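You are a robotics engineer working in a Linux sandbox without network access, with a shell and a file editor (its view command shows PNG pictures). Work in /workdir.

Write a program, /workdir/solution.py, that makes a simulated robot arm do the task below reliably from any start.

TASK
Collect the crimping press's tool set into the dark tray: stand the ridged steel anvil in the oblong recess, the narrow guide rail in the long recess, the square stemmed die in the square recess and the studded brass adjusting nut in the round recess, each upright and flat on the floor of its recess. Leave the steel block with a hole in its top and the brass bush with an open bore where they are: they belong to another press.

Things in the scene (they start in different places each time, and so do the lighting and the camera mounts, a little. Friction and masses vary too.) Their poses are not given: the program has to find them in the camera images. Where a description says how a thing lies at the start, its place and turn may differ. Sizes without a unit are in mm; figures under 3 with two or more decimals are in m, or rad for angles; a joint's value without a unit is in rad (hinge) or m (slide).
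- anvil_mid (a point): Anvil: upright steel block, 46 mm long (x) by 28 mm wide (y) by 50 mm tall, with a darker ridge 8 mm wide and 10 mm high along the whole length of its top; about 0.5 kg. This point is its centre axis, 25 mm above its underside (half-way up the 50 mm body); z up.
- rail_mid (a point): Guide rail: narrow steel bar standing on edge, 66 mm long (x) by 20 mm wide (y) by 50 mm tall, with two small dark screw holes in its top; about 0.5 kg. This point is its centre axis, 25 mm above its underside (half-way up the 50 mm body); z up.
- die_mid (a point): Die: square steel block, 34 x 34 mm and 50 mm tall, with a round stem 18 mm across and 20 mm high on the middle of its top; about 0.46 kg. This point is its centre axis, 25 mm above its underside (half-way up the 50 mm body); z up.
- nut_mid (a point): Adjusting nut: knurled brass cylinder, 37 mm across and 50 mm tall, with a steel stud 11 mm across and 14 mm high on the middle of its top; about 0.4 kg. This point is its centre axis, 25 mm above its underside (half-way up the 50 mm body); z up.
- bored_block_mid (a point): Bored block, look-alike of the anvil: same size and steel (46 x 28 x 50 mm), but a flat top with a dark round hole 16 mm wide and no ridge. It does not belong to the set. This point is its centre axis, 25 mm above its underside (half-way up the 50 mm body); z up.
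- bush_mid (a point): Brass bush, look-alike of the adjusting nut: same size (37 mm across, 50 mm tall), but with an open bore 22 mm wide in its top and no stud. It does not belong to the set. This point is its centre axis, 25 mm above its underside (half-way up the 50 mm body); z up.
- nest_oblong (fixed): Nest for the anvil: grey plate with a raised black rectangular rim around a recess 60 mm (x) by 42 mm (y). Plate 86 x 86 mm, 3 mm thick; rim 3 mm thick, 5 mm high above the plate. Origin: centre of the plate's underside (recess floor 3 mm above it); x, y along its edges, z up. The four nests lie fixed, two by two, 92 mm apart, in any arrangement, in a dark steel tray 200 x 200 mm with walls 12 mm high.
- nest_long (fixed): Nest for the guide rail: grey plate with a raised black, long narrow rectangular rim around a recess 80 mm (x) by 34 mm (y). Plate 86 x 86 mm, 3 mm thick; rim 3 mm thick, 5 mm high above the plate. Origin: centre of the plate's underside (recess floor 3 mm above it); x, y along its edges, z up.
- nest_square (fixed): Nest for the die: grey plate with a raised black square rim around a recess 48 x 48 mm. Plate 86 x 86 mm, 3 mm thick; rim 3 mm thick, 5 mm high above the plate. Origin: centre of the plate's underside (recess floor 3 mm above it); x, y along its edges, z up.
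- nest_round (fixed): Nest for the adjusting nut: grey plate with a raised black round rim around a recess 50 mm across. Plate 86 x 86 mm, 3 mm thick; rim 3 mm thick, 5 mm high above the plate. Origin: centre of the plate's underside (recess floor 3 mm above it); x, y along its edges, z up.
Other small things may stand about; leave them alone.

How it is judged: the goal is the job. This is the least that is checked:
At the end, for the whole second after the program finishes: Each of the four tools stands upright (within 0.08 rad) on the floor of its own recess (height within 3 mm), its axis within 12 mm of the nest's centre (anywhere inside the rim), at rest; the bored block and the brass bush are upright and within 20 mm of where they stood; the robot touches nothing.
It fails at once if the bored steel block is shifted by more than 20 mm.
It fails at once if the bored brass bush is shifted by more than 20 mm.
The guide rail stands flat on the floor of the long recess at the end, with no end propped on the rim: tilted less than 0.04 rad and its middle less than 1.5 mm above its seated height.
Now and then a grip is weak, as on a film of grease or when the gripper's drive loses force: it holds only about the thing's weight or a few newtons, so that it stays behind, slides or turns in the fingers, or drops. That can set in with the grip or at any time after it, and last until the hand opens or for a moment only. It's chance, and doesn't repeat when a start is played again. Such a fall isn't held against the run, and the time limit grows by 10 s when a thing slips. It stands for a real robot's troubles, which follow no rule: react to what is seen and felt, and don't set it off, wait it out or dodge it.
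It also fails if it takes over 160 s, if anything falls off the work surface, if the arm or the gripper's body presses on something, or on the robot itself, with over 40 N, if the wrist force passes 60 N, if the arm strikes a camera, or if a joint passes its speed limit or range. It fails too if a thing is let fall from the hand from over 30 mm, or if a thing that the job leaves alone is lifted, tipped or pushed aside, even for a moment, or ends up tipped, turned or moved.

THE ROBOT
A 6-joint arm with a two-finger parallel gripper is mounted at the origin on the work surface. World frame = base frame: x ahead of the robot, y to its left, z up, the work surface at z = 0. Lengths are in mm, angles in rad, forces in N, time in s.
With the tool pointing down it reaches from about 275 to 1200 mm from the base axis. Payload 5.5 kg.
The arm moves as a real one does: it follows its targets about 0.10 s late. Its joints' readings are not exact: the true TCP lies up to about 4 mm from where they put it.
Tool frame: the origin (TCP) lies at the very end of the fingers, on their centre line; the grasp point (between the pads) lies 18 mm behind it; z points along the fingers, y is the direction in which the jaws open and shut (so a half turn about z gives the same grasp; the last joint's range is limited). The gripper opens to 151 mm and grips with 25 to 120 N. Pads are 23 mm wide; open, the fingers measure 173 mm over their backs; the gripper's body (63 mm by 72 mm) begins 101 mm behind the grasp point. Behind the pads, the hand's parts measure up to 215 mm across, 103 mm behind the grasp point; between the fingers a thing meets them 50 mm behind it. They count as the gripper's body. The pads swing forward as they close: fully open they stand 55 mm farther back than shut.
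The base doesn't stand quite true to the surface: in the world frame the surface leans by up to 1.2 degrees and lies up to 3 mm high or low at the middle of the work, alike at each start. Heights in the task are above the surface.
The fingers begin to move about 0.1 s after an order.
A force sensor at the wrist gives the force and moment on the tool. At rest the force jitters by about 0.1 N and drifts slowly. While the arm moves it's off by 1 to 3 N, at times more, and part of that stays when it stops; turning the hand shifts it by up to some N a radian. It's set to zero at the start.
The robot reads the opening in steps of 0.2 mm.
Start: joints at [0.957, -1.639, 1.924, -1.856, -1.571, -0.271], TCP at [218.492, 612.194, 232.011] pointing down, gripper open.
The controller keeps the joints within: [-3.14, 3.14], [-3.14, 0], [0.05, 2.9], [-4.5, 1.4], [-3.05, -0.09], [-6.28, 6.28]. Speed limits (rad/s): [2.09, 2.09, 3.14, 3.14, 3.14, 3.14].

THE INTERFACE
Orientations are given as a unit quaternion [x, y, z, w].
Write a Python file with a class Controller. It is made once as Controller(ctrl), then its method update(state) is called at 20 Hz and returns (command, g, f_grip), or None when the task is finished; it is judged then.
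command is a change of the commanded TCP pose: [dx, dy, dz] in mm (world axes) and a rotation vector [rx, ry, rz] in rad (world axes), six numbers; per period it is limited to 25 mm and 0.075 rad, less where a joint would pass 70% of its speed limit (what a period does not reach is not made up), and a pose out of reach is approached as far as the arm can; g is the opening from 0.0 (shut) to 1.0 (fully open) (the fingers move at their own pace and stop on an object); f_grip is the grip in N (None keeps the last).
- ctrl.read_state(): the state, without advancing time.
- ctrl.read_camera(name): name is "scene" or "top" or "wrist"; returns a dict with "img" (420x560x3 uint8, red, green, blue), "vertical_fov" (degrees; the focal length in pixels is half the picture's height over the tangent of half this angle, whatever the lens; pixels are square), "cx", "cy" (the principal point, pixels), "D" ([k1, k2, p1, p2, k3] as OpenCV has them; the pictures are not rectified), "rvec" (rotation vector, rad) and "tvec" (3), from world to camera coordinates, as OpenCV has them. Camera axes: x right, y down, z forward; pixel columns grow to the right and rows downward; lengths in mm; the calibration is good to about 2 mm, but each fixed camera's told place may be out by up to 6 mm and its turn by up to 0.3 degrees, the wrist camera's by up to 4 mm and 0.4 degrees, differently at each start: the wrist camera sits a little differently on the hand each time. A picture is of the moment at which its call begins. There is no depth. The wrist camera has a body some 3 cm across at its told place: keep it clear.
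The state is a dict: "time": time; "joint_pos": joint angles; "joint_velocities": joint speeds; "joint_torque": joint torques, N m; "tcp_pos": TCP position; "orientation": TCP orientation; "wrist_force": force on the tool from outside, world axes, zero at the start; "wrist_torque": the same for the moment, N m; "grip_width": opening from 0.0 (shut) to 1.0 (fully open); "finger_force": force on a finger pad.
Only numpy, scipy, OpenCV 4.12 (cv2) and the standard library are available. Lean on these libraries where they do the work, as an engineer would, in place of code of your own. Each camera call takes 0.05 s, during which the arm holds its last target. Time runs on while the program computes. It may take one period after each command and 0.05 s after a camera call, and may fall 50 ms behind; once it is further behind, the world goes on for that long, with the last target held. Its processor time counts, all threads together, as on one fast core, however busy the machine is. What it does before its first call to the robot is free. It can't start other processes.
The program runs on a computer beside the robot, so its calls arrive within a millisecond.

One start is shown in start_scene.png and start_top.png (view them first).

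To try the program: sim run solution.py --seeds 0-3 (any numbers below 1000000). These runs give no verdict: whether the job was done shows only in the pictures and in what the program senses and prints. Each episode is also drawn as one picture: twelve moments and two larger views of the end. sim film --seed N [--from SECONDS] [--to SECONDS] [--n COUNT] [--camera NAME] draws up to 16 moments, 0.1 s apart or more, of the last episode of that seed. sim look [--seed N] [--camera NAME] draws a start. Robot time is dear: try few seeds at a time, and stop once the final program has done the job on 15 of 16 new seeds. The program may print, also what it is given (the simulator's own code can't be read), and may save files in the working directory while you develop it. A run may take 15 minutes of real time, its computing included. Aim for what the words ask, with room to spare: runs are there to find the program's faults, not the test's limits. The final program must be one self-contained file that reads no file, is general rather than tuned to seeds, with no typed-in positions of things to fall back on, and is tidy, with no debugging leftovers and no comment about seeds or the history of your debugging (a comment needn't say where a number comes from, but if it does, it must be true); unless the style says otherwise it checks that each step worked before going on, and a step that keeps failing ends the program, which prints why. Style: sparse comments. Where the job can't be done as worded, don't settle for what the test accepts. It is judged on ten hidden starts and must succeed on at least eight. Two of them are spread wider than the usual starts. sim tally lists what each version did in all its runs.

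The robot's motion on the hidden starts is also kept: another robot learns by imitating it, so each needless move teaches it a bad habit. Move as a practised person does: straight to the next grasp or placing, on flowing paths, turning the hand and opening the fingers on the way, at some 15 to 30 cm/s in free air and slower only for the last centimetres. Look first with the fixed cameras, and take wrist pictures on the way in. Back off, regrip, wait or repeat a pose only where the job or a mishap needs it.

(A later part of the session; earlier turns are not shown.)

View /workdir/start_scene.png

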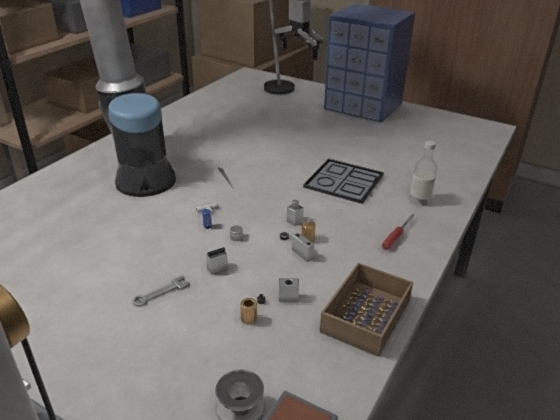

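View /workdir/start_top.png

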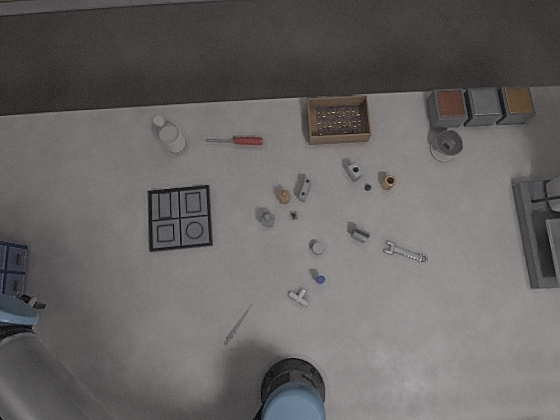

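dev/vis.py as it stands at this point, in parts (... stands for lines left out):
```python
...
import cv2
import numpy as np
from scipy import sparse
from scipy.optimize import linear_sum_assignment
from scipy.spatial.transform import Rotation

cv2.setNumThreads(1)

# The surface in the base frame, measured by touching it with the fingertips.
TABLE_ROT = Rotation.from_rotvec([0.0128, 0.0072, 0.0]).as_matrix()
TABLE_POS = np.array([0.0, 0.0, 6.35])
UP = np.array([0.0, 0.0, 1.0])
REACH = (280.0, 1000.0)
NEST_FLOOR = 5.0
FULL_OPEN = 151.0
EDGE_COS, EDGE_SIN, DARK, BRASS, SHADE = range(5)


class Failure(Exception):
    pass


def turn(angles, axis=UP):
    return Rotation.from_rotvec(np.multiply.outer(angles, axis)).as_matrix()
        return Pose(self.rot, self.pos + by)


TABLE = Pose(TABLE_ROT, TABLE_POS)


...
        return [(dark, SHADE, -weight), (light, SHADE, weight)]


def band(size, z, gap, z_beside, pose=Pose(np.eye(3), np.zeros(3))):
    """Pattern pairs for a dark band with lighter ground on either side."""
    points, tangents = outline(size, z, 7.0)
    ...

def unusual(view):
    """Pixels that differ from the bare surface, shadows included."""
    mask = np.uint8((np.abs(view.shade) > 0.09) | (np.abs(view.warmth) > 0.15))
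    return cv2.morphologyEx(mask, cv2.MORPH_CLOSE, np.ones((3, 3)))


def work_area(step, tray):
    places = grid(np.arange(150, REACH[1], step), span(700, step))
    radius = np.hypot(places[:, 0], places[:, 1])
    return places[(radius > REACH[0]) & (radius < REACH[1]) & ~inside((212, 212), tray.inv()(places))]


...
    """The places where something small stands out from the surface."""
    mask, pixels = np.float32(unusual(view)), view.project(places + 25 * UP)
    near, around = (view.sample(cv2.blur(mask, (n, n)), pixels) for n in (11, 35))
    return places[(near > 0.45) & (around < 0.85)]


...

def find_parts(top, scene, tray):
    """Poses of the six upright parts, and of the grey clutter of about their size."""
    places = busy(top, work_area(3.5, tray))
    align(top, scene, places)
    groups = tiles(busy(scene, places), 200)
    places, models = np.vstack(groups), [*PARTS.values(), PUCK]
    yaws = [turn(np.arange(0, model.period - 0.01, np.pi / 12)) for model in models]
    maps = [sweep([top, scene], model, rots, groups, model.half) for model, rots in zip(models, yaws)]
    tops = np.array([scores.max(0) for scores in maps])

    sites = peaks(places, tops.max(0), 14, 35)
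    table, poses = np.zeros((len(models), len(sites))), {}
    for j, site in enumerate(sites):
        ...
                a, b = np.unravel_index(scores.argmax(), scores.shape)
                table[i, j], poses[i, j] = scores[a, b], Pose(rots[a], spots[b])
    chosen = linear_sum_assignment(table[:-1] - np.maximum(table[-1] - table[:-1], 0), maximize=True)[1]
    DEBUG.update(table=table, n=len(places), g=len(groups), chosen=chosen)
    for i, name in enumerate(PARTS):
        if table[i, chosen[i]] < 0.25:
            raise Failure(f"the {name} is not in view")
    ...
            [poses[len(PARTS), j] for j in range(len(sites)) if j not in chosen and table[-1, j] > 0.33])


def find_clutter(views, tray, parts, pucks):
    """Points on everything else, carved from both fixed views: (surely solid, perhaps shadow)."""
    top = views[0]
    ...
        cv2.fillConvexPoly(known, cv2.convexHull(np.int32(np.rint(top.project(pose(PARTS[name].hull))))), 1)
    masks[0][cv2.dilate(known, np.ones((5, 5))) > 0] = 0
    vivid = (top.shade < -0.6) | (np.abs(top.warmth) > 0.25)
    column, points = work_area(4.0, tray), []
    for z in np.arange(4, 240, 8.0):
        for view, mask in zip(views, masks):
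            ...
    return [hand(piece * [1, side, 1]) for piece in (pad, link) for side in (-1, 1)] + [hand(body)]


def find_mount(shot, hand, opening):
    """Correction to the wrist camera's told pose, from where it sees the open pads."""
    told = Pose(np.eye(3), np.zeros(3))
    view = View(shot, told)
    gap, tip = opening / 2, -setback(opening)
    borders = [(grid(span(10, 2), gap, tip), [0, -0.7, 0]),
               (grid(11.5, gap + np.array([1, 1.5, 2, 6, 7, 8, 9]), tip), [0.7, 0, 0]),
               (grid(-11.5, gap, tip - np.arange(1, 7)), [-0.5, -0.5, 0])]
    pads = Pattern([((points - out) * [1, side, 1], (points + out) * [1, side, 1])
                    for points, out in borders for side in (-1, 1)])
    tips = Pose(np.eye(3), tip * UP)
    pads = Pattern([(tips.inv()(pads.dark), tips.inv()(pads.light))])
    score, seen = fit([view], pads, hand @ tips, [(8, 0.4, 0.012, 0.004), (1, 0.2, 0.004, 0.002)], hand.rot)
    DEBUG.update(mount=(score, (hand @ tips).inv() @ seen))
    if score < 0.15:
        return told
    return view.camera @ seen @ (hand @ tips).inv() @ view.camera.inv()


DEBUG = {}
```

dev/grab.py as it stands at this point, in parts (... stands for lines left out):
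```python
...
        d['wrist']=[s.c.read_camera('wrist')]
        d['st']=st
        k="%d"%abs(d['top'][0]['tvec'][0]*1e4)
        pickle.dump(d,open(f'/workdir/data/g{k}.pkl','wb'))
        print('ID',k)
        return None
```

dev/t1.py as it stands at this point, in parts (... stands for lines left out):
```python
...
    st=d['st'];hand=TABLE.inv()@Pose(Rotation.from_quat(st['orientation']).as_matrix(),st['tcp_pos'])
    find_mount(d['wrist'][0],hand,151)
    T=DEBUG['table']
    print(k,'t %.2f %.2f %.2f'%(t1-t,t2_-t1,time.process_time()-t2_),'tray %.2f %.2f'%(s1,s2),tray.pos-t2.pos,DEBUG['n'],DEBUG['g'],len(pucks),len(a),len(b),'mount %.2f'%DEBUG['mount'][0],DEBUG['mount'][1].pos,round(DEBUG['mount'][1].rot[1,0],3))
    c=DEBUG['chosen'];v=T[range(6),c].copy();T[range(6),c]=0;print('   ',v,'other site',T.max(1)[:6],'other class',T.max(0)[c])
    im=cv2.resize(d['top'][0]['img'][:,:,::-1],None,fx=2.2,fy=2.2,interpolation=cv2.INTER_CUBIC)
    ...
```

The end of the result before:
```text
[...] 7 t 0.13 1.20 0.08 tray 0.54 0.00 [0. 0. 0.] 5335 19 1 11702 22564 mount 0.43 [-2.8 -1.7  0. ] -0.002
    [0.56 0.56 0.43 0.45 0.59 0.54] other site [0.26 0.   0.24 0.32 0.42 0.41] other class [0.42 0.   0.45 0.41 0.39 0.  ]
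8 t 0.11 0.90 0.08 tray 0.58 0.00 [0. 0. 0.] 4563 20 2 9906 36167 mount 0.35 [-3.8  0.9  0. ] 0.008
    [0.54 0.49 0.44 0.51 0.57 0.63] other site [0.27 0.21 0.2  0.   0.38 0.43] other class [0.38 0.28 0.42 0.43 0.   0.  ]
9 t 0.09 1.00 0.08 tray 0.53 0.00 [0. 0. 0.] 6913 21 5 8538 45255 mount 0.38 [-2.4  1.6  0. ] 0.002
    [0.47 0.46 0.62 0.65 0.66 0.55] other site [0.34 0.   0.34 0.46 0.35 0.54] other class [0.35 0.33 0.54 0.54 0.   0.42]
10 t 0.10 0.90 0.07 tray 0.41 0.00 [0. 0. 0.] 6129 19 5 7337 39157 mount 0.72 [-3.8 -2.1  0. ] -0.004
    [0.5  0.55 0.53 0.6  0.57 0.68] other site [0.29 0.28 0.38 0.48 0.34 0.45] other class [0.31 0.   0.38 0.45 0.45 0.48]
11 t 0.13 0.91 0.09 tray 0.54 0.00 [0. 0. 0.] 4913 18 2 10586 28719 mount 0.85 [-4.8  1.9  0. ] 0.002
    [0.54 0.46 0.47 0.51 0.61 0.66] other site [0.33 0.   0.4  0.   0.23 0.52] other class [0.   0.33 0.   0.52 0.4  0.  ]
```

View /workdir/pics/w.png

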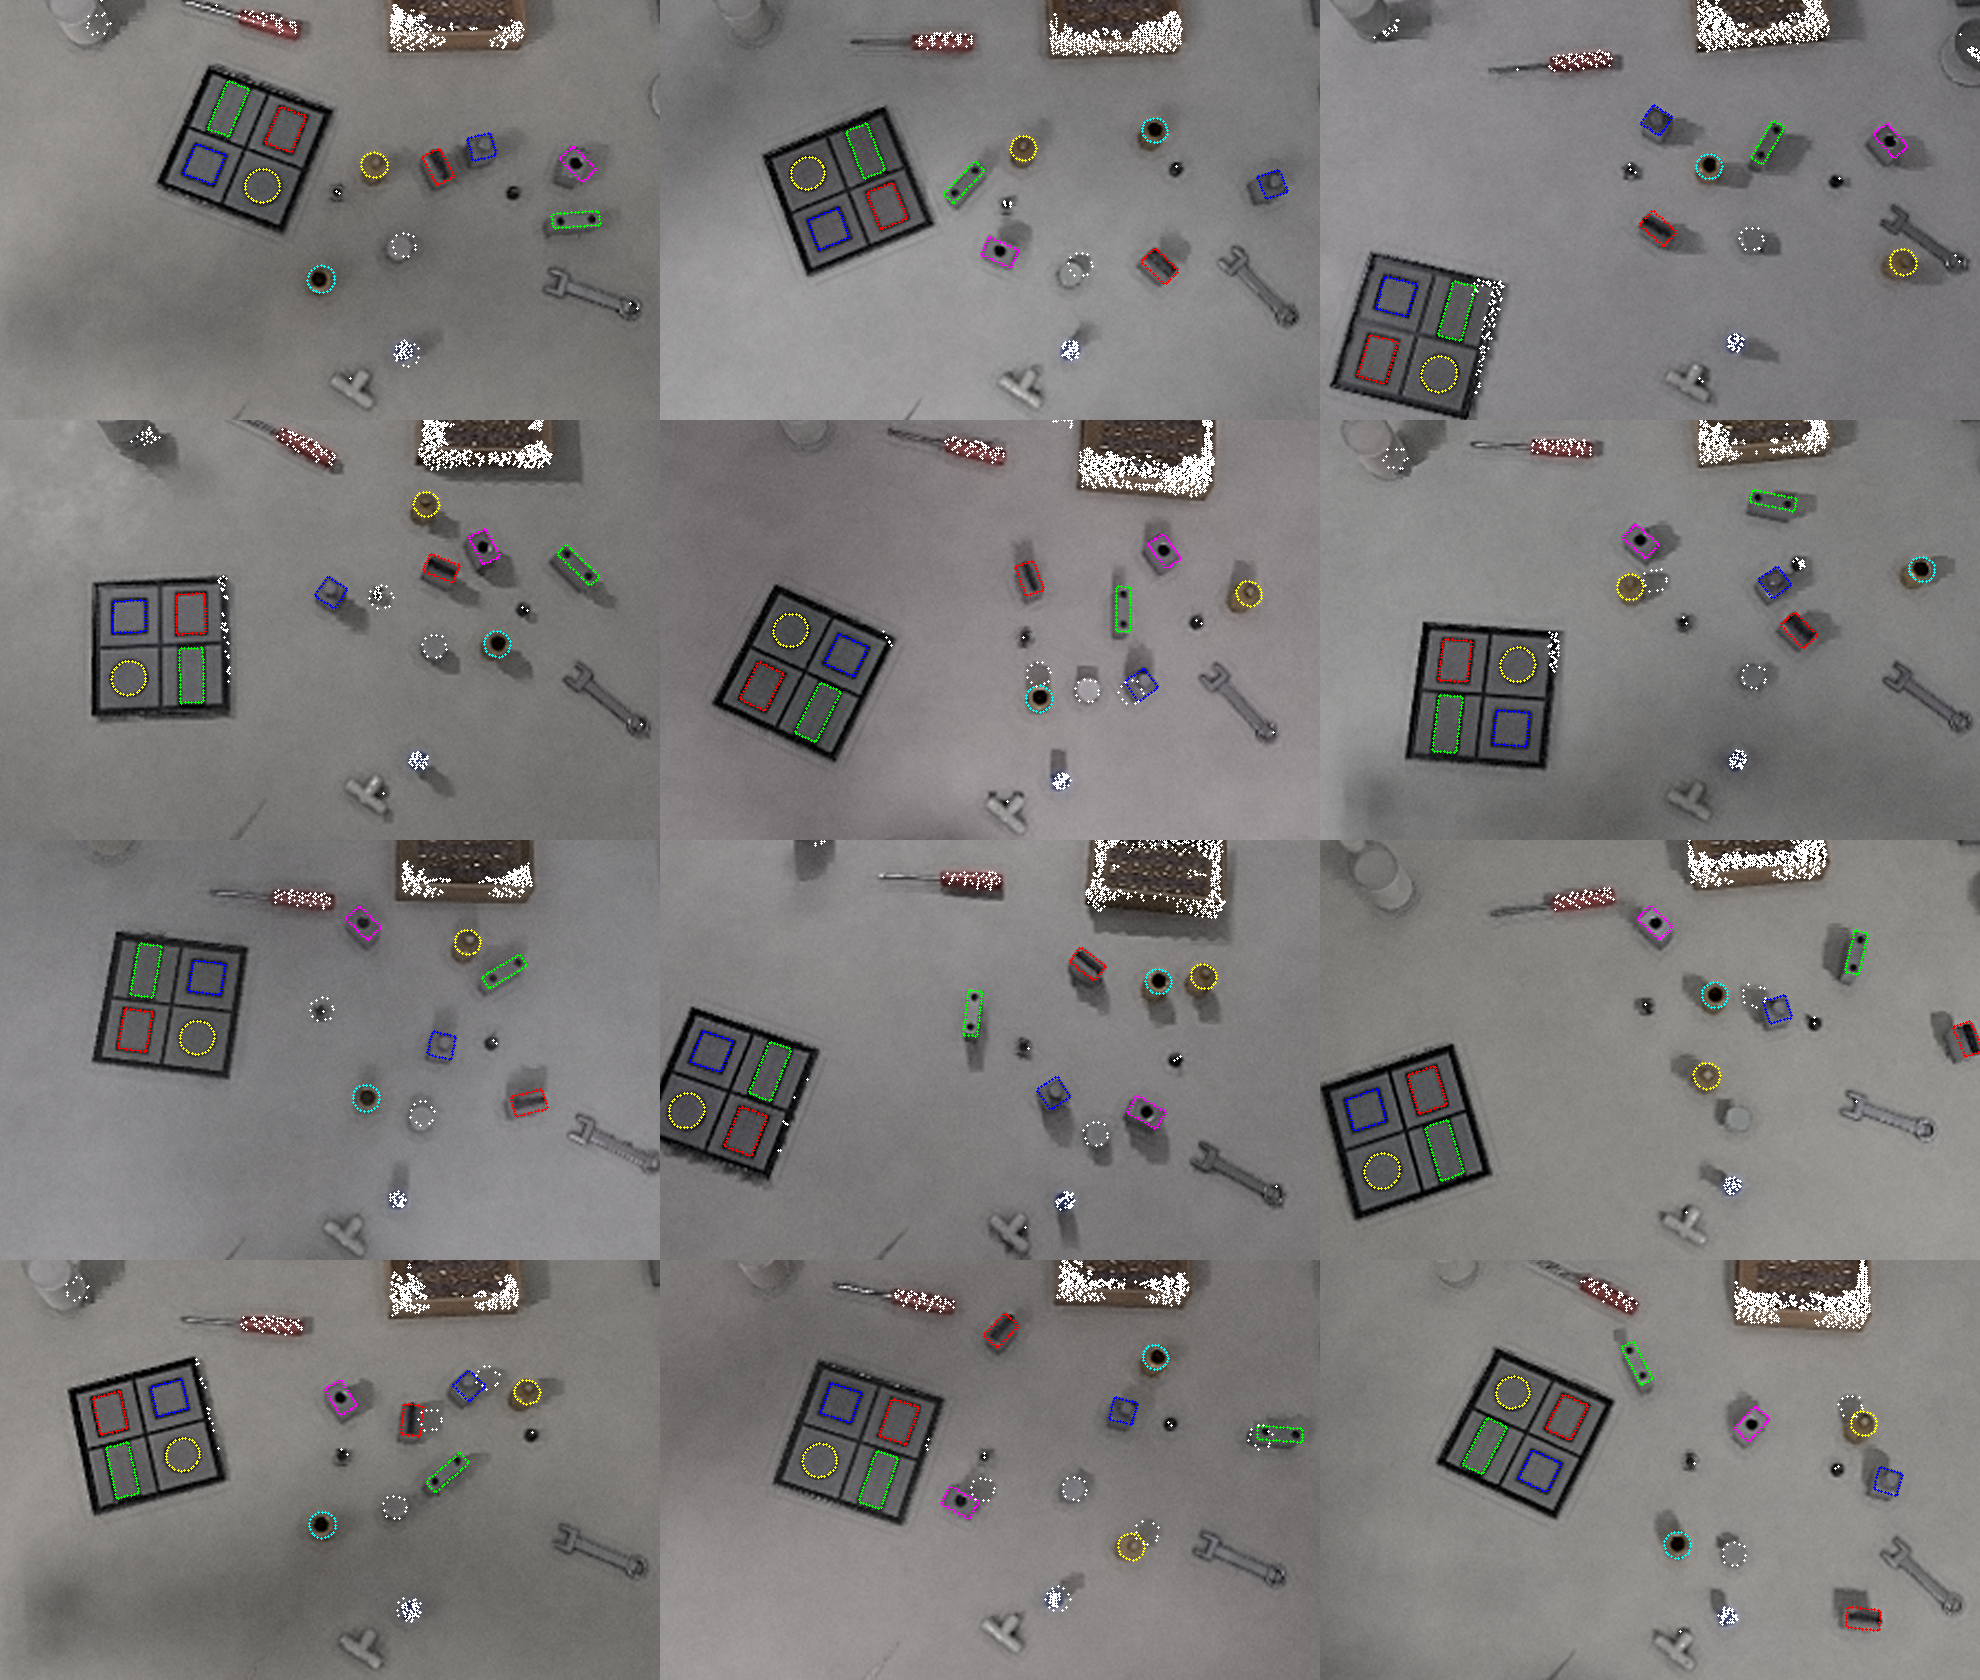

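```bash
cd /workdir; python3 - <<'E'
s=open('dev/vis.py').read()
s=s.replace('''    mask = np.uint8((np.abs(view.shade) > 0.09) | (np.abs(view.warmth) > 0.15))
    return cv2.morphologyEx(mask, cv2.MORPH_CLOSE, np.ones((3, 3)))''','''    detail = view.shade - cv2.blur(view.shade, (5, 5))
    mask = np.uint8((np.abs(view.shade) > 0.1) | (np.abs(view.warmth) > 0.15) | (np.abs(detail) > 0.04))
    return cv2.morphologyEx(mask, cv2.MORPH_CLOSE, np.ones((5, 5)))''')
s=s.replace("near > 0.45","near > 0.3").replace("tops.max(0), 14, 35)","tops.max(0), 12, 44)")
s=s.replace("    DEBUG.update(table=table, n=len(places), g=len(groups), chosen=chosen)\n","").replace("    DEBUG.update(mount=(score, (hand @ tips).inv() @ seen))\n","").replace("DEBUG = {}\n","")
s=s.replace("column, points = work_area(4.0, tray), []","column, points = work_area(4.0), []\n    column = column[~inside(TRAY, tray.inv()(column), 16)]")
s=s.replace("def work_area(step, tray):","def work_area(step):").replace(" & ~inside((212, 212), tray.inv()(places))]","]")
s=s.replace("    places = busy(top, work_area(3.5, tray))\n","    places = busy(top, work_area(3.5))\n    places = places[~inside(TRAY, tray.inv()(places), 8)]\n")
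s=s.replace("NEST_FLOOR = 5.0\n","TRAY = (200, 200)\nNEST_FLOOR = 5.0\n").replace("FULL_OPEN = 151.0\n","""FULL_OPEN = 151.0
GRIP_FORCE = 45.0
PERIOD = 0.05
SPEED, ACCEL = 270.0, 800.0
SPIN, SPIN_ACCEL = 1.15, 3.5
CREEP = 7.0
ATTEMPTS = 4
""")
s=s.replace('''# The surface in the base frame, measured by touching it with the fingertips.
TABLE_ROT = Rotation.from_rotvec([0.0128, 0.0072, 0.0]).as_matrix()
TABLE_POS = np.array([0.0, 0.0, 6.35])
''','').replace("TABLE = Pose(TABLE_ROT, TABLE_POS)",'''ORIGIN = Pose(np.eye(3), np.zeros(3))
# The surface in the base frame, measured by touching it with the fingertips.
TABLE = Pose(Rotation.from_rotvec([0.0128, 0.0072, 0.0]).as_matrix(), 6.35 * UP)''').replace("pose=Pose(np.eye(3), np.zeros(3))","pose=ORIGIN")
a=s.index('def find_mount')
s=s[:a]+'''def find_mount(shot, hand, opening):
    """Correction to the wrist camera's told pose, from where it sees the open pads."""
    view, gap = View(shot, ORIGIN), opening / 2
    borders = [(grid(span(10, 2), gap), [0, -0.7, 0]),
               (grid(11.5, gap + np.array([1, 1.5, 2, 6, 7, 8, 9])), [0.7, 0, 0]),
               (grid(-11.5, gap, -np.arange(1, 7)), [-0.5, -0.5, 0])]
    pads = Pattern([((points - out) * [1, side, 1], (points + out) * [1, side, 1])
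                    for points, out in borders for side in (-1, 1)])
    tips = hand @ ORIGIN.shifted(-setback(opening) * UP)
    score, seen = fit([view], pads, tips, [(8, 0.4, 0.012, 0.004), (1, 0.2, 0.004, 0.002)], hand.rot)
    return view.camera @ seen @ tips.inv() @ view.camera.inv() if score > 0.15 else ORIGIN


'''
s+='''def lean(rot):
    """Angle between a frame's z axis and straight up."""
    return np.arccos(np.clip(rot[2, 2], -1, 1))


def rotvec(start, end):
    return cv2.Rodrigues(end @ start.T)[0].ravel()


def rest_poses(part):
    """The ways a part can lie on the surface, at the origin."""
    rots = [np.eye(3), turn(np.pi / 2, [1, 0, 0])]
    if part.period == np.pi:
        rots.append(turn(np.pi / 2, [0, 1, 0]))
    if len(part.solids) == 1:
        rots.append(turn(np.pi, [1, 0, 0]))
    return [Pose(rot, -(part.hull @ rot[2]).min() * UP) for rot in rots]


def clearance(hand, opening, points):
    """Least distance from the points to the fingers, the gripper's body and the camera."""
    local = hand.inv()(points)
    x, y, behind = np.abs(local[:, 0]), np.abs(local[:, 1]) - opening / 2, -local[:, 2] - setback(opening)
    least = np.linalg.norm(local - [85, -10, -223], axis=1).min(initial=99) - 30
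    for half, inner, outer, front, back in ((12, -6, 11, -2, 38), (14, 0, 22, 38, 58),
                                            (22, 0, 32, 58, 130), (36, -opening, 20, 110, 290)):
        gaps = [np.maximum(x - half, 0), y - np.clip(y, inner, outer), behind - np.clip(behind, front, back)]
        least = min(least, np.sqrt(sum(gap * gap for gap in gaps).min(initial=1e4)))
    return least


def reachable(hand):
    wrist = hand(-400 * UP)
    return lean(-hand.rot) < 1.0 and REACH[0] < np.hypot(*wrist[:2]) < 1120


@dataclass
class Stroke:
    """A move with smooth ramps. Strokes that overlap in time add up to a flowing path."""
    start: float
    length: float
    ramp: float
    move: np.ndarray
    spin: np.ndarray

    @classmethod
    def timed(cls, start, move, spin=np.zeros(3), pace=1.0):
        distance, angle = np.linalg.norm(move), np.linalg.norm(spin)
        push = max(distance / ACCEL, angle / SPIN_ACCEL, 0.01) / pace
        cruise = max(distance / SPEED / pace, angle / SPIN / pace, np.sqrt(push))
        return cls(start, cruise + push / cruise, push / cruise, move, spin)

    @property
    def end(self):
        return self.start + self.length

    def done(self, time):
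        def covered(t):
            u = np.clip(t, 0, self.ramp)
            return (u - self.ramp / np.pi * np.sin(np.pi * u / self.ramp)) / 2 + np.maximum(t - self.ramp, 0)

        cruise = self.length - self.ramp
        return (covered(time - self.start) - covered(time - self.start - cruise)) / cruise


class Arm:
    """Turns strokes into commands. Methods that take time are generators of commands."""

    def __init__(self, ctrl):
        self.ctrl, self.state = ctrl, ctrl.read_state()
        self.base = self.sent = self.hand
        self.strokes, self.opening = [], FULL_OPEN

    @property
    def hand(self):
        rot = Rotation.from_quat(self.state["orientation"]).as_matrix()
        return TABLE.inv() @ Pose(rot, np.asarray(self.state["tcp_pos"]))

    @property
    def width(self):
        return self.state["grip_width"] * FULL_OPEN

    @property
    def time(self):
        return self.state["time"]

    @property
    def end(self):
        return max([self.time] + [stroke.end for stroke in self.strokes])

    @property
    def goal(self):
        return self.at(self.end)

    def sense(self):
        self.state = self.ctrl.read_state()

    def at(self, time):
        rot, pos = self.base.rot, self.base.pos
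        for stroke in self.strokes:
            done = stroke.done(time)
            rot, pos = cv2.Rodrigues(stroke.spin * done)[0] @ rot, pos + stroke.move * done
        return Pose(rot, pos)

    def hold(self, pose):
        self.base, self.strokes = pose, []

    def brake(self, within=0.25):
        self.sense()
        ahead, behind = self.at(self.time), self.at(self.time - PERIOD)
        gain = within / PERIOD
        move, spin = (ahead.pos - behind.pos) * gain, rotvec(behind.rot, ahead.rot) * gain
        self.hold(Pose(turn(-0.5, spin) @ self.sent.rot, self.sent.pos - move / 2))
        self.strokes.append(Stroke(self.time - within, 2 * within, within, move, spin))

    def steer(self, goal, start=0.0, pace=1.0):
        self.sense()
        last = self.goal
        if self.end == self.time:
            self.hold(last)
        stroke = Stroke.timed(max(start, self.time), goal.pos - last.pos, rotvec(last.rot, goal.rot), pace)
        self.strokes.append(stroke)
        return stroke

    def tick(self, lead=0.0):
        self.sense()
        aim, (x, y, _) = self.at(self.time + PERIOD + lead), self.sent.pos
        move, spin = aim.pos - self.sent.pos, rotvec(self.sent.rot, aim.rot)
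        swing = (x * move[1] - y * move[0]) / (x * x + y * y)
        # The controller drops whatever exceeds its limits, so steps are kept within them.
        excess = max(1, np.linalg.norm(move) / 22, np.linalg.norm(spin) / 0.072,
                     abs(swing) / 0.05, abs(spin[2] - swing) / 0.09)
        move, spin = move / excess, spin / excess
        self.sent = Pose(turn(1.0, spin) @ self.sent.rot, self.sent.pos + move)
        yield np.r_[TABLE.rot @ move, TABLE.rot @ spin], self.opening / FULL_OPEN, GRIP_FORCE

    def run_until(self, time):
        while self.time < time - 0.01:
            yield from self.tick()


@dataclass
class Job:
    """One pick and place: `grip` is the hand in the part's frame, `seat` where the part goes."""
    name: str
    grip: Pose
    width: float
    opening: float
    seat: Pose
    nested: bool


class Mishap(Exception):
    pass


class Controller:
    def __init__(self, ctrl):
        self.ctrl, self.arm = ctrl, Arm(ctrl)
        self.steps = self.run()
        self.aligned = False
        self.floor_error = None

    def update(self, state):
        self.arm.state = state
        return next(self.steps, None)

    def run(self):
        try:
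            self.survey()
            yield from self.collect()
            print("All four tools are seated.")
        except Failure as failure:
            print(f"Stopped: {failure}.")
            self.arm.brake()
        yield from self.arm.run_until(self.arm.end + 0.1)

    def survey(self):
        shots = [self.ctrl.read_camera(name) for name in ("top", "scene", "wrist")]
        self.mount = find_mount(shots[2], self.arm.hand, min(self.arm.width, FULL_OPEN))
        top, scene = View(shots[0]), View(shots[1])
        tray, self.nests = find_tray(top)
        rims = [pair for name, nest in self.nests.items() for pair in rim(name, nest)]
        self.tray_pattern = Pattern(tray_frame() + rims)
        self.tray = fit([top], self.tray_pattern, tray, [(3, 1, 0.02, 0.005)])[1]
        told = scene.eye
        self.poses, pucks = find_parts(top, scene, self.tray)
        self.camera_shift = {"top": np.zeros(3), "scene": scene.eye - told}
        self.clutter, self.shadows = find_clutter([top, scene], self.tray, self.poses, pucks)

    def collect(self):
        tries = dict.fromkeys(RECESSES, 0)
        self.waiting = list(RECESSES)
        while self.waiting:
            job = yield from self.choose()
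            tries[job.name] += 1
            if tries[job.name] > ATTEMPTS:
                raise Failure(f"the {job.name} is not seated after {ATTEMPTS} attempts")
            try:
                yield from self.pick(job)
                yield from self.carry(job)
                yield from self.release(job)
            except Mishap as mishap:
                print(f"{self.arm.time:.1f} s: the {job.name} {mishap}.")
                yield from self.find_again(job)

    # Seeing

    def look(self, shrink=1):
        yield from self.arm.tick(lead=PERIOD / 2)
        hand, width = self.arm.hand, min(self.arm.width, FULL_OPEN)
        view = View(self.ctrl.read_camera("wrist"), self.mount, hand_outline(hand, width), shrink)
        view.hand = hand
        yield from self.arm.tick()
        return view

    def sight(self, view, name, reach):
        """Refines a part's pose in a wrist picture."""
        part, pose = PARTS[name], self.poses[name]
        swing = 0 if part.round and lean(pose.rot) < 0.1 else 1
        return fit([view], part, pose, [(reach, 1.3, 0.24 * swing, 0.08), (2.5, 0.5, 0.06 * swing, 0.015)])

    def shift_map(self, by):
        """Removes the top camera's offset, which the first wrist sighting reveals."""
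        self.poses = {name: pose.shifted(by) for name, pose in self.poses.items()}
        self.camera_shift = {name: shift + by for name, shift in self.camera_shift.items()}
        self.tray, self.clutter, self.shadows = self.tray.shifted(by), self.clutter + by, self.shadows + by
        self.aligned = True

    def track(self, view, job):
        """Checks the part's pose in the fingers; True if it has moved."""
        part, expected = PARTS[job.name], view.hand @ job.grip.inv()
        still = fit([view], part, expected, [(1, 0.5, 0, 1)], view.hand.rot)[0]
        between_pads = view.hand.rot[:, [2, 0, 1]]
        lower = expected.shifted(-12 * UP)
        score, seen = best(fit([view], part, guess, [(8, 1.3, 0.3, 0.1), (3, 0.6, 0.06, 0.02)], between_pads)
                           for guess in (expected, lower))
        self.note("track", still, score, (expected.inv() @ seen).pos, rotvec(expected.rot, seen.rot))
        if score < max(0.3, 1.35 * still):
            return False
        job.grip = seen.inv() @ view.hand
        return True

    # Planning

    def obstacles(self, skip):
        parts = [pose(PARTS[name].hull) for name, pose in self.poses.items() if name != skip]
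        return np.vstack(parts + [self.clutter, self.tray(outline((197, 197), 12)[0])])

    def effort(self, start, end):
        """Rough seconds for a move, plus a share for turning the hand at all."""
        angle = np.linalg.norm(rotvec(start.rot, end.rot))
        return max(np.linalg.norm(end.pos - start.pos) / SPEED, angle / SPIN) + 0.3 * angle

    def winds_up(self, *path):
        """Whether the last joint would come near the end of its range."""
        joint = self.arm.state["joint_pos"][5]
        for start, end in zip(path, path[1:]):
            swing = np.arctan2(end.pos[1], end.pos[0]) - np.arctan2(start.pos[1], start.pos[0])
            joint += swing - rotvec(start.rot, end.rot)[2]
            if abs(joint) > 5.3:
                return True
        return False

    def risk(self, name, spot, radius):
        """Cost, in seconds' worth, of a hand pose near the spot for passing close to other things."""
        solid, vague = (points[np.linalg.norm(points[:, :2] - spot[:2], axis=1) < radius]
                        for points in (self.obstacles(name), self.shadows))

        def cost(hand, opening):
            return (0.06 * max(0, 14 - clearance(hand, opening, solid)) ** 2
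                    + 0.06 * max(0, 6 - clearance(hand, opening, vague)))
        return cost

    def grips(self, name):
        """(cost, grip, width, opening) for each way of taking the part as it stands or lies."""
        part, pose = PARTS[name], self.poses[name]
        fallen = lean(pose.rot) > 0.6
        risk = self.risk(name, pose.pos, 260 if fallen else 105)
        pitches = np.radians([35, 45, 55, 90, 135]) if fallen else [0.0]
        for heading in np.arange(0, 6.28, np.pi / 8 if part.round and not fallen else np.pi / 2):
            width = part.size[0] if abs(np.sin(heading)) > 0.5 else part.size[-1]
            for pitch in np.unique(np.outer(pitches, [-1, 1])):
                rot = turn(heading) @ turn(np.pi + pitch, [0, 1, 0])
                hand = Pose(pose.rot @ rot, pose.pos)
                if abs(hand.rot[2, 1]) > 0.5 or not reachable(hand):
                    continue
                options = []
                for depth, spare, cost in ((8, 20, 0), (8, 13, 0.6), (1, 16, 1.0), (-6, 12, 2.5)):
                    tips = hand(depth * UP)
                    lowest = tips[2] - np.abs(hand.rot[2, :2]) @ [12, (width + spare) / 2 + 11]
                    floor = 13 if inside(TRAY, self.tray.inv()(tips[None]), 10)[0] else 5
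                    goal = Pose(hand.rot, hand((depth + setback(width)) * UP) + max(0, floor - lowest) * UP)
                    cost += risk(goal, width + spare) + (width > part.size[-1]) + 0.5 * lean(-hand.rot) ** 2
                    options.append((cost, pose.inv() @ goal, width, width + spare))
                    if cost < 0.6:
                        break
                yield min(options, key=lambda option: option[0])

    def seats(self, name):
        """(cost, pose in the tray's frame, nested) for each place where the part may be put."""
        part, pose = PARTS[name], self.poses[name]
        yaws = turn(np.arange(0, 6.28, np.pi / 8 if part.round else part.period))
        seats = [(0, self.nests[name] @ Pose(rot, part.half * UP), True) for rot in yaws]
        if lean(pose.rot) > 0.6:
            # A part that cannot be righted in one go is first laid down pointing across the arm.
            spots = pose.pos * [1, 1, 0] + grid(span(200, 20), span(200, 20))
            room = KDTree(self.obstacles(name)[:, :2]).query(spots[:, :2], distance_upper_bound=90)[0]
            worth = (np.minimum(room, 90) - 0.05 * np.linalg.norm(spots - self.tray.pos, axis=1)
                     - 200 * inside(TRAY, self.tray.inv()(spots)) - 200 * (np.abs(spots[:, 0] - 560) > 150))
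            for rest in rest_poses(part)[1:3]:
                for rot in turn(np.arange(4) * np.pi / 2) @ rest.rot:
                    if abs(rot[1, 2]) > 0.9:
                        for flip in turn(np.arange(0, 6.28, max(part.period, np.pi / 2))):
                            seat = Pose(rot @ flip, rest.pos + spots[worth.argmax()])
                            seats.append((9, self.tray.inv() @ seat, False))
        return seats

    def choose(self):
        """The cheapest next pick and place. The arm keeps moving meanwhile."""
        start, plans = self.arm.goal, []
        for name in self.waiting:
            pose, seats = self.poses[name], self.seats(name)
            nest = self.tray(self.nests[name].pos)
            risk, haul = self.risk(name, nest, 400), np.linalg.norm(nest - pose.pos) / SPEED
            for cost, grip, width, opening in self.grips(name):
                take = pose @ grip
                cost += self.effort(start, take) - haul
                for extra, seat, nested in seats:
                    put = self.tray @ seat @ grip
                    if reachable(put):
                        if lean(-put.rot) > 0.3:
                            extra += risk(put, opening) + 0.5 * lean(-put.rot) ** 2
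                        plans.append((cost + extra + self.effort(take, put), take, put,
                                      Job(name, grip, width, opening, seat, nested)))
            yield from self.arm.tick()
        for cost, take, put, job in sorted(plans, key=lambda plan: plan[0]):
            if not self.winds_up(start, take, put):
                self.note("plan", job.name, cost, job.width, job.opening, job.grip.pos, clearance(take, job.opening, self.obstacles(job.name)))
                return job
        raise Failure(f"there is no way to take the {' or the '.join(self.waiting)}")

    def fly(self, goal, load, points, least=0.0):
        """Starts an arc that takes `load` (points in the hand's frame) over `points` to above `goal`.

        Returns the time from which the way down is free.
        """
        arm = self.arm
        arm.sense()
        start = arm.goal
        move, spin = (goal.pos - start.pos) * [1, 1, 0], rotvec(start.rot, goal.rot)
        across = Stroke.timed(0.0, move, spin, 0.5 if np.hypot(*spin[:2]) > 0.3 else 1.0)
        times = np.linspace(0, across.length, 50)
        done = across.done(times)
        track = start.pos + done[:, None] * move
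        swept = load @ (turn(done, spin) @ start.rot).transpose(0, 2, 1)
        radius = np.hypot(swept[..., 0], swept[..., 1]).max() + 15
        low, high = track[:, :2].min(0) - radius, track[:, :2].max(0) + radius
        points = points[((points[:, :2] > low) & (points[:, :2] < high)).all(1)]
        beneath = ((cdist(track[:, :2], points[:, :2]) < radius) * points[:, 2]).max(1, initial=22)
        needed = beneath + 10 - swept[..., 2].min(1)
        travel = np.linalg.norm(move) + radius * np.linalg.norm(spin)
        needed[np.minimum(done, 1 - done) * travel < 2.5] = -np.inf

        height = max(needed.max() + 10, goal.pos[2] + least)
        climb = Stroke.timed(arm.time, (height - start.pos[2]) * UP)
        if height < start.pos[2]:
            across.move = move + climb.move
        else:
            arm.strokes.append(climb)
        for across.start in np.arange(arm.time, arm.end + PERIOD, PERIOD):
            risen = sum(stroke.move[2] * stroke.done(across.start + times) for stroke in arm.strokes)
            if np.all(arm.base.pos[2] + risen >= needed):
                break
        arm.strokes.append(across)
        drop = Stroke.timed(0.0, (goal.pos[2] - height) * UP, pace=DESCENT_PACE)
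        for drop.start in np.arange(max(0, across.length - 0.7 * drop.length), across.length + PERIOD, PERIOD):
            if np.all(height + drop.move[2] * drop.done(times) >= needed):
                break
        return across.start + drop.start

    # Acting

    def pick(self, job):
        arm, name, part = self.arm, job.name, PARTS[job.name]
        goal = self.poses[name] @ job.grip
        above = self.poses[name](part.hull)[:, 2].max() + 35 - goal.pos[2]
        descent = self.fly(goal, fingertips(job.opening), self.obstacles(None), above)
        across = arm.strokes[-1]
        yield from arm.run_until(min(across.start + across.ramp, descent - 0.3))
        arm.opening = job.opening
        yield from arm.run_until(descent - 0.3)
        while True:
            arrived = arm.time > across.end
            view = yield from self.look()
            score, seen = self.sight(view, name, 10 if self.aligned else 18)
            shown = view.shows(view.project(seen(part.hull))).mean()
            self.note("sight", name, score, shown, seen.pos - self.poses[name].pos, rotvec(self.poses[name].rot, seen.rot)[2])
            if score > 0.3 and (shown > 0.6 or arrived):
                break
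            if arrived:
                raise Mishap("is not where it was expected")
        if not self.aligned:
            self.shift_map(seen.pos - self.poses[name].pos)
        self.poses[name] = seen
        goal = seen @ job.grip
        trim = arm.steer(goal.shifted((arm.goal.pos[2] - goal.pos[2]) * UP))
        arm.steer(goal, max(descent, trim.end - 0.3), DESCENT_PACE)

        free = arm.state["wrist_force"][2]
        while arm.time < arm.end - PERIOD:
            yield from arm.tick()
            if arm.state["wrist_force"][2] - free > 10:
                arm.hold(arm.hand.shifted(3 * UP))
                raise Mishap("could not be reached: the fingers met something")
        arm.opening, widths, deadline = 0.0, [], arm.time + 1.5
        while arm.time < deadline:
            yield from arm.tick()
            widths.append(arm.width)
            if arm.width < job.opening - 4 and len(widths) > 2 and abs(widths[-2] - arm.width) < 0.5:
                break
        self.note("closed", arm.width, arm.state["finger_force"], arm.hand.pos - goal.pos, arm.state["wrist_force"])
        if abs(arm.width - job.width) > 4:
            raise Mishap("was not gripped squarely")

    def carry(self, job):
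        """Takes the part to its seat and lowers it until the wrist feels it land."""
        arm, part = self.arm, PARTS[job.name]
        margin = 4.0 if self.floor_error is None else 2.0

        def seat():
            return (self.tray @ job.seat @ job.grip).shifted((self.floor_error or 0.0) * UP)

        def check():
            if arm.width < job.width - 5:
                raise Mishap("slipped out of the fingers")
            self.poses[job.name] = arm.hand @ job.grip.inv()

        load = np.vstack([job.grip.inv()(part.hull), fingertips(job.width)])
        descent = self.fly(seat(), load, self.obstacles(job.name), 20)
        for moment in (arm.time + 0.4, descent - 0.35):
            while arm.time < moment:
                yield from arm.tick()
                check()
            view = yield from self.look()
            self.track(view, job)
        yield from arm.tick()
        score, tray = fit([view], self.tray_pattern, self.tray, [(10, 1.5, 0.02, 0.01), (1.5, 0.5, 0.008, 0.004)])
        self.note("tray", score, tray.pos - self.tray.pos, rotvec(self.tray.rot, tray.rot)[2])
        if score > 0.2:
            self.tray = tray
        goal = seat().shifted(margin * UP)
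        arm.steer(goal.shifted((arm.goal.pos[2] - goal.pos[2]) * UP))
        drop = arm.steer(goal, descent, DESCENT_PACE)
        arm.strokes.append(Stroke(drop.end - 0.15, (margin + 6) / CREEP + 0.1, 0.1, -(margin + 6) * UP, np.zeros(3)))
        forces = [arm.state["wrist_force"][2]]
        while arm.time < arm.end:
            yield from arm.tick()
            check()
            force = arm.state["wrist_force"][2]
            if force - np.median(forces[-12:]) > (3.5 if arm.time > drop.end else 7):
                break
            forces.append(force)
        error = arm.hand.pos[2] - seat().pos[2]
        self.note("landed", error, self.floor_error, force, arm.time - drop.end)
        self.floor_error = (self.floor_error or 0.0) + error
        arm.hold(arm.sent.shifted((arm.hand.pos[2] + 0.2 - arm.sent.pos[2]) * UP))

    def release(self, job):
        arm, name = self.arm, job.name
        arm.opening, deadline = job.width + 16, arm.time + 1.0
        while arm.width < job.width + 6 and arm.time < deadline:
            yield from arm.tick()
        top = self.poses[name](PARTS[name].hull)[:, 2].max()
        arm.steer(arm.goal.shifted((top + 25 - arm.goal.pos[2]) * UP))
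        view = yield from self.look()
        score, seen = self.sight(view, name, 8)
        offset = (self.tray @ job.seat).inv() @ seen
        self.note("seated", score, offset.pos, rotvec(np.eye(3), offset.rot))
        if score < 0.25:
            raise Mishap("is not seen where it was put")
        self.poses[name] = seen
        if job.nested:
            foot = ((self.tray @ self.nests[name]).inv() @ seen)(PARTS[name].hull)
            if not inside(RECESSES[name], foot, 1.0).all():
                raise Mishap("is not inside its rim")
            self.waiting.remove(name)

    def find_again(self, job):
        self.arm.brake()
        for _ in range(5):
            yield from self.look()
        raise Failure("todo")

    def note(self, *a):
        pass
'''
s=s.replace('''def reachable(hand)''','''def fingertips(opening):
    return grid([-12, 12], [-opening / 2 - 11, opening / 2 + 11])


def reachable(hand)''').replace("CREEP = 7.0\n","DESCENT_PACE = 0.7\nCREEP = 7.0\n").replace("from scipy.spatial.transform","from scipy.spatial import KDTree\nfrom scipy.spatial.distance import cdist\nfrom scipy.spatial.transform")
open('dev/main.py','w').write(s)
E
cat > dev/tail.py <<'E'

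import pickle as _pk
np.set_printoptions(precision=2,suppress=True,linewidth=200)
class _Rec:
    def __init__(s,c): s.c=c; s.fr=[]
    def read_state(s): return s.c.read_state()
    def read_camera(s,n):
        st=s.c.read_state(); r=s.c.read_camera(n); s.fr.append((n,r,st)); return r
_Base=Controller
class Controller(_Base):
    def __init__(s,c):
        s.log=[]; s.notes=[]; super().__init__(_Rec(c))
    def note(s,*a):
        s.notes.append((s.arm.time,a))
    def update(s,st):
        try: r=super().update(st)
        except Exception:
            import traceback; print(traceback.format_exc()); r=None
        s.log.append((st,s.arm.sent.pos,s.arm.opening))
        if r is None:
            for t,a in s.notes: print('%.2f'%t,*[('%.2f'%x if isinstance(x,(float,np.floating)) else x) for x in a])
            k="%d"%abs(s.ctrl.fr[0][1]['tvec'][0]*1e4); print('ID',k)
            _pk.dump(dict(fr=s.ctrl.fr,log=s.log),open(f'/workdir/data/g{k}.pkl','wb'))
        return r
E
cat > dev/go.sh <<'E'
cd /workdir; cat dev/main.py dev/tail.py $2 > dev/logged.py; sim run dev/logged.py --seeds $1 > out.txt; cat out.txt >> dev/history.txt
awk '/^seed .*:/{s=$2; sub(":","",s)} / ID /{print "mv data/g"$2".pkl data/r"s".pkl"}' out.txt | sh
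E
time sh dev/go.sh 0-1; cat out.txt
```

```text
seed 0: stopped at 19.52 s: the force at the wrist passed 60 N (19.52 s, 1.68 s of it while the program computed)
  peaks (forces smoothed over 0.04 s; joint_speed as a share of its limit): {'wrist_N': 63.14, 'joint_speed': 0.55}
seed 1: ran (2.99 s, 1.19 s of it while the program computed)
  peaks (forces smoothed over 0.04 s; joint_speed as a share of its limit): {'wrist_N': 0.03, 'joint_speed': 0.0}
  printed:
    Stopped: the rail is not in view.
    ID 265171
seed 0 drawn, picture: /workdir/pics/film_15_0.png
seed 1 drawn, picture: /workdir/pics/film_15_1.png
2 run

real	0m57.630s
user	0m0.052s
sys	0m0.056s
```

View /workdir/pics/film_15_0.png

```bash
cd /workdir; python3 - <<'E'
s=open('dev/main.py').read()
a=s.index('    places, models = np.vstack(groups)'); b=s.index('def find_clutter')
s=s[:a]+'''    places = np.vstack(groups)

    def candidates(model, count):
        yaws = turn(np.arange(0, model.period - 0.01, np.pi / 12))
        coarse = sweep([top, scene], model, yaws, groups, model.half)
        for k in peaks(places, coarse.max(0), count, 30):
            rots = turn(span(0 if model.round else 0.2, 0.05)) @ yaws[coarse[:, k].argmax()]
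            spots = places[k] + grid(span(5, 1), span(5, 1), model.half)
            above, aside = (view.score(model, rots, spots) for view in (top, scene))
            scores = 0.5 * above + 0.15 * aside + 0.35 * aside.max(1, keepdims=True)
            i, j = np.unravel_index(scores.argmax(), scores.shape)
            yield scores[i, j], Pose(rots[i], spots[j])

    found = [list(candidates(model, 3)) for model in PARTS.values()] + [list(candidates(PUCK, 10))]
    rows = np.repeat(np.arange(len(found)), [len(fits) for fits in found])
    found = sum(found, [])
    sites = fclusterdata([pose.pos[:2] for _, pose in found], 30, "distance", method="complete")
    table, poses = np.zeros((len(PARTS) + 1, len(found) + 1)), {}
    for row, site, (score, pose) in zip(rows, sites, found):
        if score > table[row, site]:
            table[row, site], poses[row, site] = score, pose
    chosen = linear_sum_assignment(table[:-1] - np.maximum(table[-1] - table[:-1], 0), maximize=True)[1]
    DEBUG.update(table=table, n=len(places), g=len(groups), chosen=chosen)
    for i, name in enumerate(PARTS):
        if table[i, chosen[i]] < 0.22:
            raise Failure(f"the {name} is not in view")
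    parts = {name: poses[i, chosen[i]] for i, name in enumerate(PARTS)}
    taken = [pose.pos for pose in parts.values()]
    return parts, [pose for (row, site), pose in poses.items()
                   if row == len(PARTS) and table[row, site] > 0.35 and cdist([pose.pos], taken).min() > 44]


'''+s[b:]+"DEBUG={}\n"
s=s.replace("from scipy.optimize","from scipy.cluster.hierarchy import fclusterdata\nfrom scipy.optimize")
open('dev/main.py','w').write(s)
t=open('dev/t1.py').read().replace("from vis","from main")
t=t.replace(""",'mount %.2f'%DEBUG['mount'][0],DEBUG['mount'][1].pos,round(DEBUG['mount'][1].rot[1,0],3)""","")
open('dev/t1.py','w').write(t)
t=open('dev/tail.py').read()
t=t.replace("s.notes.append((s.arm.time,a))","print('%.2f'%s.arm.time,*[('%.2f'%x if isinstance(x,(float,np.floating)) else x) for x in a])")
open('dev/tail.py','w').write(t)
E
OPENBLAS_NUM_THREADS=1 python3 dev/t1.py;  sh dev/go.sh 0; cat out.txt
```

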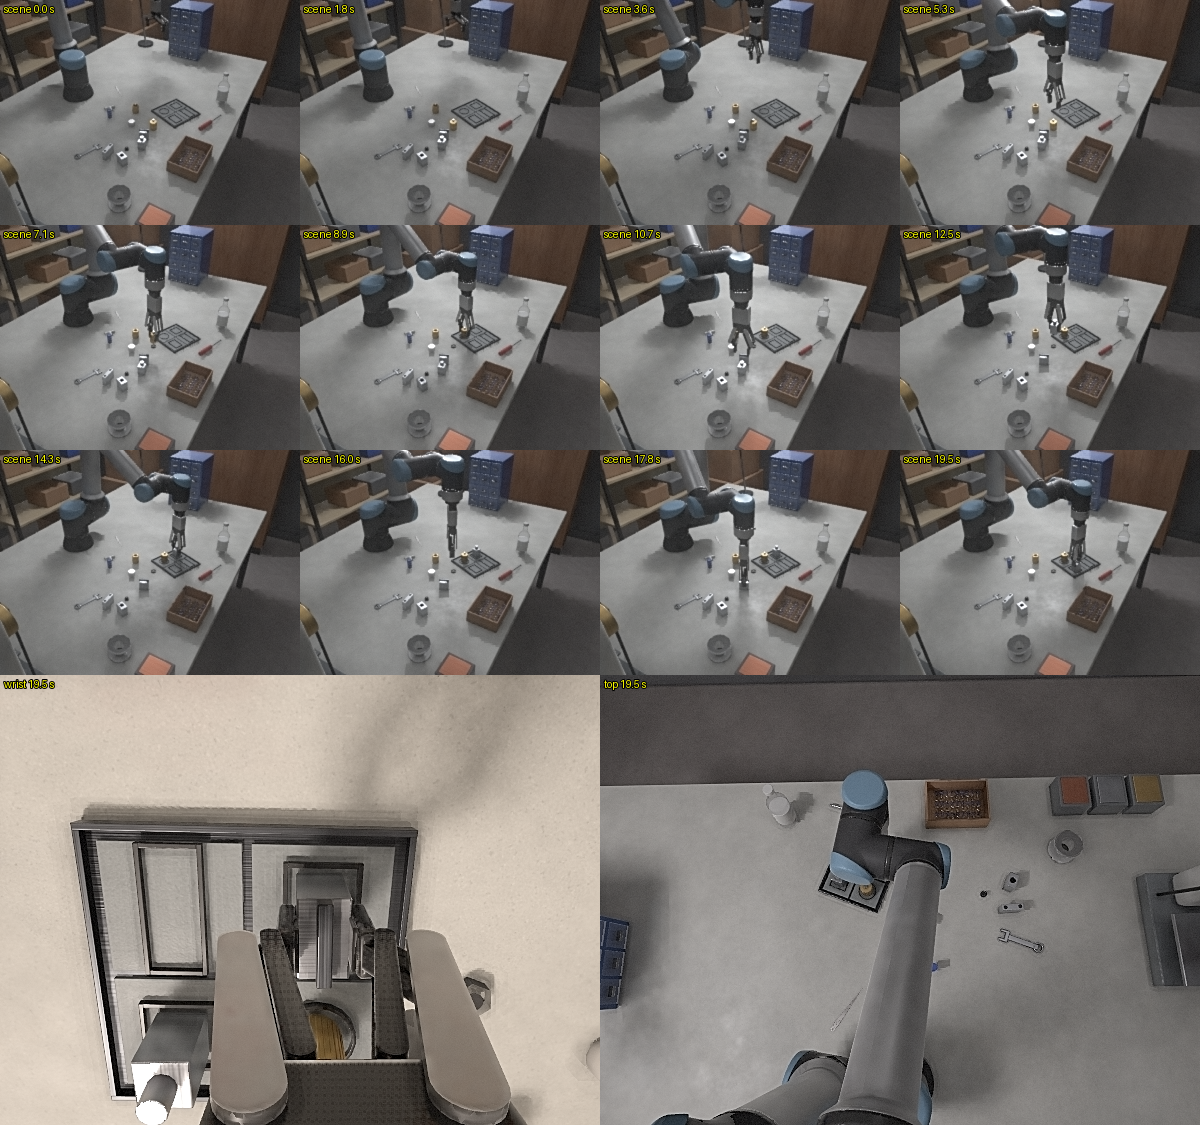

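```text
0 t 0.22 1.63 0.09 tray 0.50 0.00 [0. 0. 0.] 9612 21 2 11254 65490
    [0.41 0.46 0.49 0.63 0.53 0.53] other site [0.31 0.18 0.45 0.39 0.34 0.48] other class [0.27 0.28 0.39 0.48 0.45 0.39]
1 t 0.11 1.02 0.08 tray 0.46 0.00 [0. 0. 0.] 7948 22 1 8514 95724
    [0.66 0.25 0.59 0.66 0.69 0.76] other site [0.43 0.19 0.36 0.45 0.57 0.57] other class [0.57 0.34 0.43 0.57 0.46 0.45]
2 t 0.11 1.37 0.09 tray 0.43 0.00 [0. 0. 0.] 8894 25 1 16941 52019
    [0.54 0.5  0.43 0.56 0.66 0.62] other site [0.41 0.32 0.27 0.4  0.4  0.53] other class [0.4  0.3  0.35 0.53 0.41 0.4 ]
3 t 0.12 1.48 0.09 tray 0.50 0.00 [0. 0. 0.] 8960 23 1 14790 48760
    [0.55 0.25 0.4  0.56 0.66 0.63] other site [0.35 0.18 0.31 0.35 0.36 0.56] other class [0.36 0.   0.37 0.56 0.35 0.35]
4 t 0.10 1.59 0.07 tray 0.54 0.00 [0. 0. 0.] 7489 20 1 13279 41277
    [0.65 0.55 0.54 0.55 0.72 0.66] other site [0.44 0.21 0.32 0.44 0.54 0.48] other class [0.54 0.34 0.54 0.48 0.44 0.44]
5 t 0.10 1.27 0.10 tray 0.54 0.00 [0. 0. 0.] 9522 26 3 10183 55527
    [0.66 0.56 0.61 0.56 0.65 0.72] other site [0.38 0.22 0.35 0.38 0.56 0.45] other class [0.56 0.   0.55 0.45 0.38 0.37]
6 t 0.09 0.89 0.08 tray 0.45 0.00 [0. 0. 0.] 6781 19 2 4299 74847
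    [0.55 0.46 0.49 0.65 0.59 0.73] other site [0.34 0.16 0.36 0.43 0.39 0.58] other class [0.37 0.34 0.43 0.58 0.34 0.43]
7 t 0.09 1.21 0.10 tray 0.54 0.00 [0. 0. 0.] 8850 22 2 18284 38207
    [0.56 0.56 0.42 0.45 0.59 0.55] other site [0.3  0.25 0.3  0.3  0.42 0.42] other class [0.42 0.29 0.43 0.42 0.37 0.29]
8 t 0.13 1.28 0.10 tray 0.58 0.00 [0. 0. 0.] 7855 23 1 12050 59761
    [0.54 0.53 0.44 0.51 0.57 0.63] other site [0.34 0.21 0.28 0.36 0.38 0.43] other class [0.38 0.31 0.42 0.43 0.34 0.36]
9 t 0.11 1.87 0.10 tray 0.53 0.00 [0. 0. 0.] 10259 26 3 9613 53824
    [0.49 0.46 0.62 0.65 0.63 0.55] other site [0.41 0.16 0.34 0.46 0.35 0.54] other class [0.35 0.33 0.55 0.54 0.41 0.42]
10 t 0.14 1.18 0.07 tray 0.41 0.00 [0. 0. 0.] 8644 19 1 8464 55451
    [0.51 0.55 0.53 0.6  0.59 0.68] other site [0.34 0.3  0.38 0.48 0.35 0.45] other class [0.32 0.39 0.38 0.45 0.45 0.48]
11 t 0.08 1.19 0.09 tray 0.54 0.00 [0. 0. 0.] 8346 20 1 13198 42740
    [0.51 0.44 0.48 0.5  0.6  0.66] other site [0.35 0.17 0.42 0.38 0.36 0.52] other class [0.36 0.35 0.22 0.52 0.42 0.38]
seed 0: ran (28.12 s, 1.57 s of it while the program computed)
  peaks (forces smoothed over 0.04 s; joint_speed as a share of its limit): {'wrist_N': 10.22, 'joint_speed': 0.56}
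  printed:
    1.92 plan nut 2.99 37 57 [  0.     0.   -10.19] 21.43
    4.47 sight nut -0.12 0.00 [-0.  0.  0.] 0.00
    4.62 sight nut -0.02 0.03 [-5.89  6.68  0.  ] 0.00
    4.77 sight nut 0.09 0.18 [1.29 2.57 0.  ] 0.00
    4.92 sight nut 0.63 0.46 [-1.54 -0.75  0.  ] 0.00
    5.07 sight nut 0.72 1.00 [-1.54 -0.75  0.  ] 0.00
    6.42 closed 34.23 46.62 [ 0.35 -0.11  0.32] [-0.19  0.47  4.41]
    6.97 track 0.56 0.48 [-0.77 -1.92 -4.  ] [0. 0. 0.]
    7.12 track 0.54 0.49 [-0.78 -1.92 -4.  ] [0. 0. 0.]
    7.17 tray 0.48 [-1.25  0.5   0.  ] 0.00
    8.47 landed 2.35 None 3.06 0.19
    8.82 seated 0.60 [-0.04 -0.78  2.35] [ 0.  0. -0.]
    8.97 plan die 1.58 34 54 [ 0.    0.   -9.84] 30.67
    9.62 sight die 0.00 0.00 [0. 0. 0.] -0.30
    9.77 sight die 0.00 0.00 [0. 0. 0.] -0.30
    9.92 sight die 0.31 0.21 [-0.5  -0.25  0.  ] -0.08
    10.07 sight die 0.71 0.79 [ 0.  -2.5  0. ] -0.03
    11.47 closed 32.75 47.45 [ 0.19 -0.1   0.21] [-0.57 -0.36  2.95]
    12.02 track 0.79 0.52 [ 0.01 -1.35 -4.  ] [0. 0. 0.]
    12.52 track 0.78 0.49 [0.   2.07 6.61] [-0.02 -0.   -0.  ]
    12.57 tray 0.16 [-2.18  0.75  0.  ] 0.01
    14.17 landed -0.10 2.35 4.24 0.27
    14.52 seated 0.74 [ 0.86 -0.54  2.25] [-0.    0.    0.01]
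    14.62 plan anvil 1.96 28 48 [ 0.    0.   -9.25] 67.45
    15.32 sight anvil -0.04 0.00 [0. 0. 0.] -0.30
    15.47 sight anvil -0.04 0.00 [0. 0. 0.] -0.30
    15.62 sight anvil -0.04 0.00 [0. 0. 0.] -0.30
    15.77 sight anvil 0.05 0.03 [1.25 0.   0.  ] 0.30
    15.92 sight anvil 0.36 0.39 [ 1.75 -0.75  0.  ] 0.06
    16.07 sight anvil 0.60 0.62 [2.08 0.67 0.  ] 0.06
    17.47 closed 26.62 47.62 [ 0.32 -0.18  0.31] [ 0.74 -0.76  5.16]
    18.02 track 0.63 0.29 [0.47 0.   8.  ] [ 0.02 -0.06 -0.  ]
    18.22 track 0.62 0.29 [0.47 0.   8.  ] [ 0.02 -0.06 -0.  ]
    18.27 tray 0.39 [ 0.83 -1.26  0.  ] 0.02
    19.77 landed 0.20 2.25 3.34 0.22
    20.12 seated 0.78 [-0.99 -1.22  2.45] [-0.  0. -0.]
    20.17 plan rail 2.32 20 40 [ 0.    0.   -8.63] 17.08
    21.37 sight rail 0.07 0.19 [-2.5  -2.25  0.  ] -0.03
    21.52 sight rail 0.59 0.71 [-0.67 -1.83  0.  ] 0.00
    22.92 closed 18.38 46.18 [ 0.19 -0.18  0.25] [ 0.15 -0.87  3.15]
    23.47 track 0.55 0.52 [-2.19 -0.    6.67] [0. 0. 0.]
    24.42 track 0.62 0.54 [-2.19 -0.    6.67] [0. 0. 0.]
    24.47 tray 0.40 [1.93 3.57 0.  ] -0.03
    25.97 landed 0.05 2.45 1.05 0.21
    26.32 seated 0.62 [-0.12  0.82  2.5 ] [ 0. -0. -0.]
    All four tools are seated.
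    ID 36253
seed 0 drawn, picture: /workdir/pics/film_16_0.png
1 run
```

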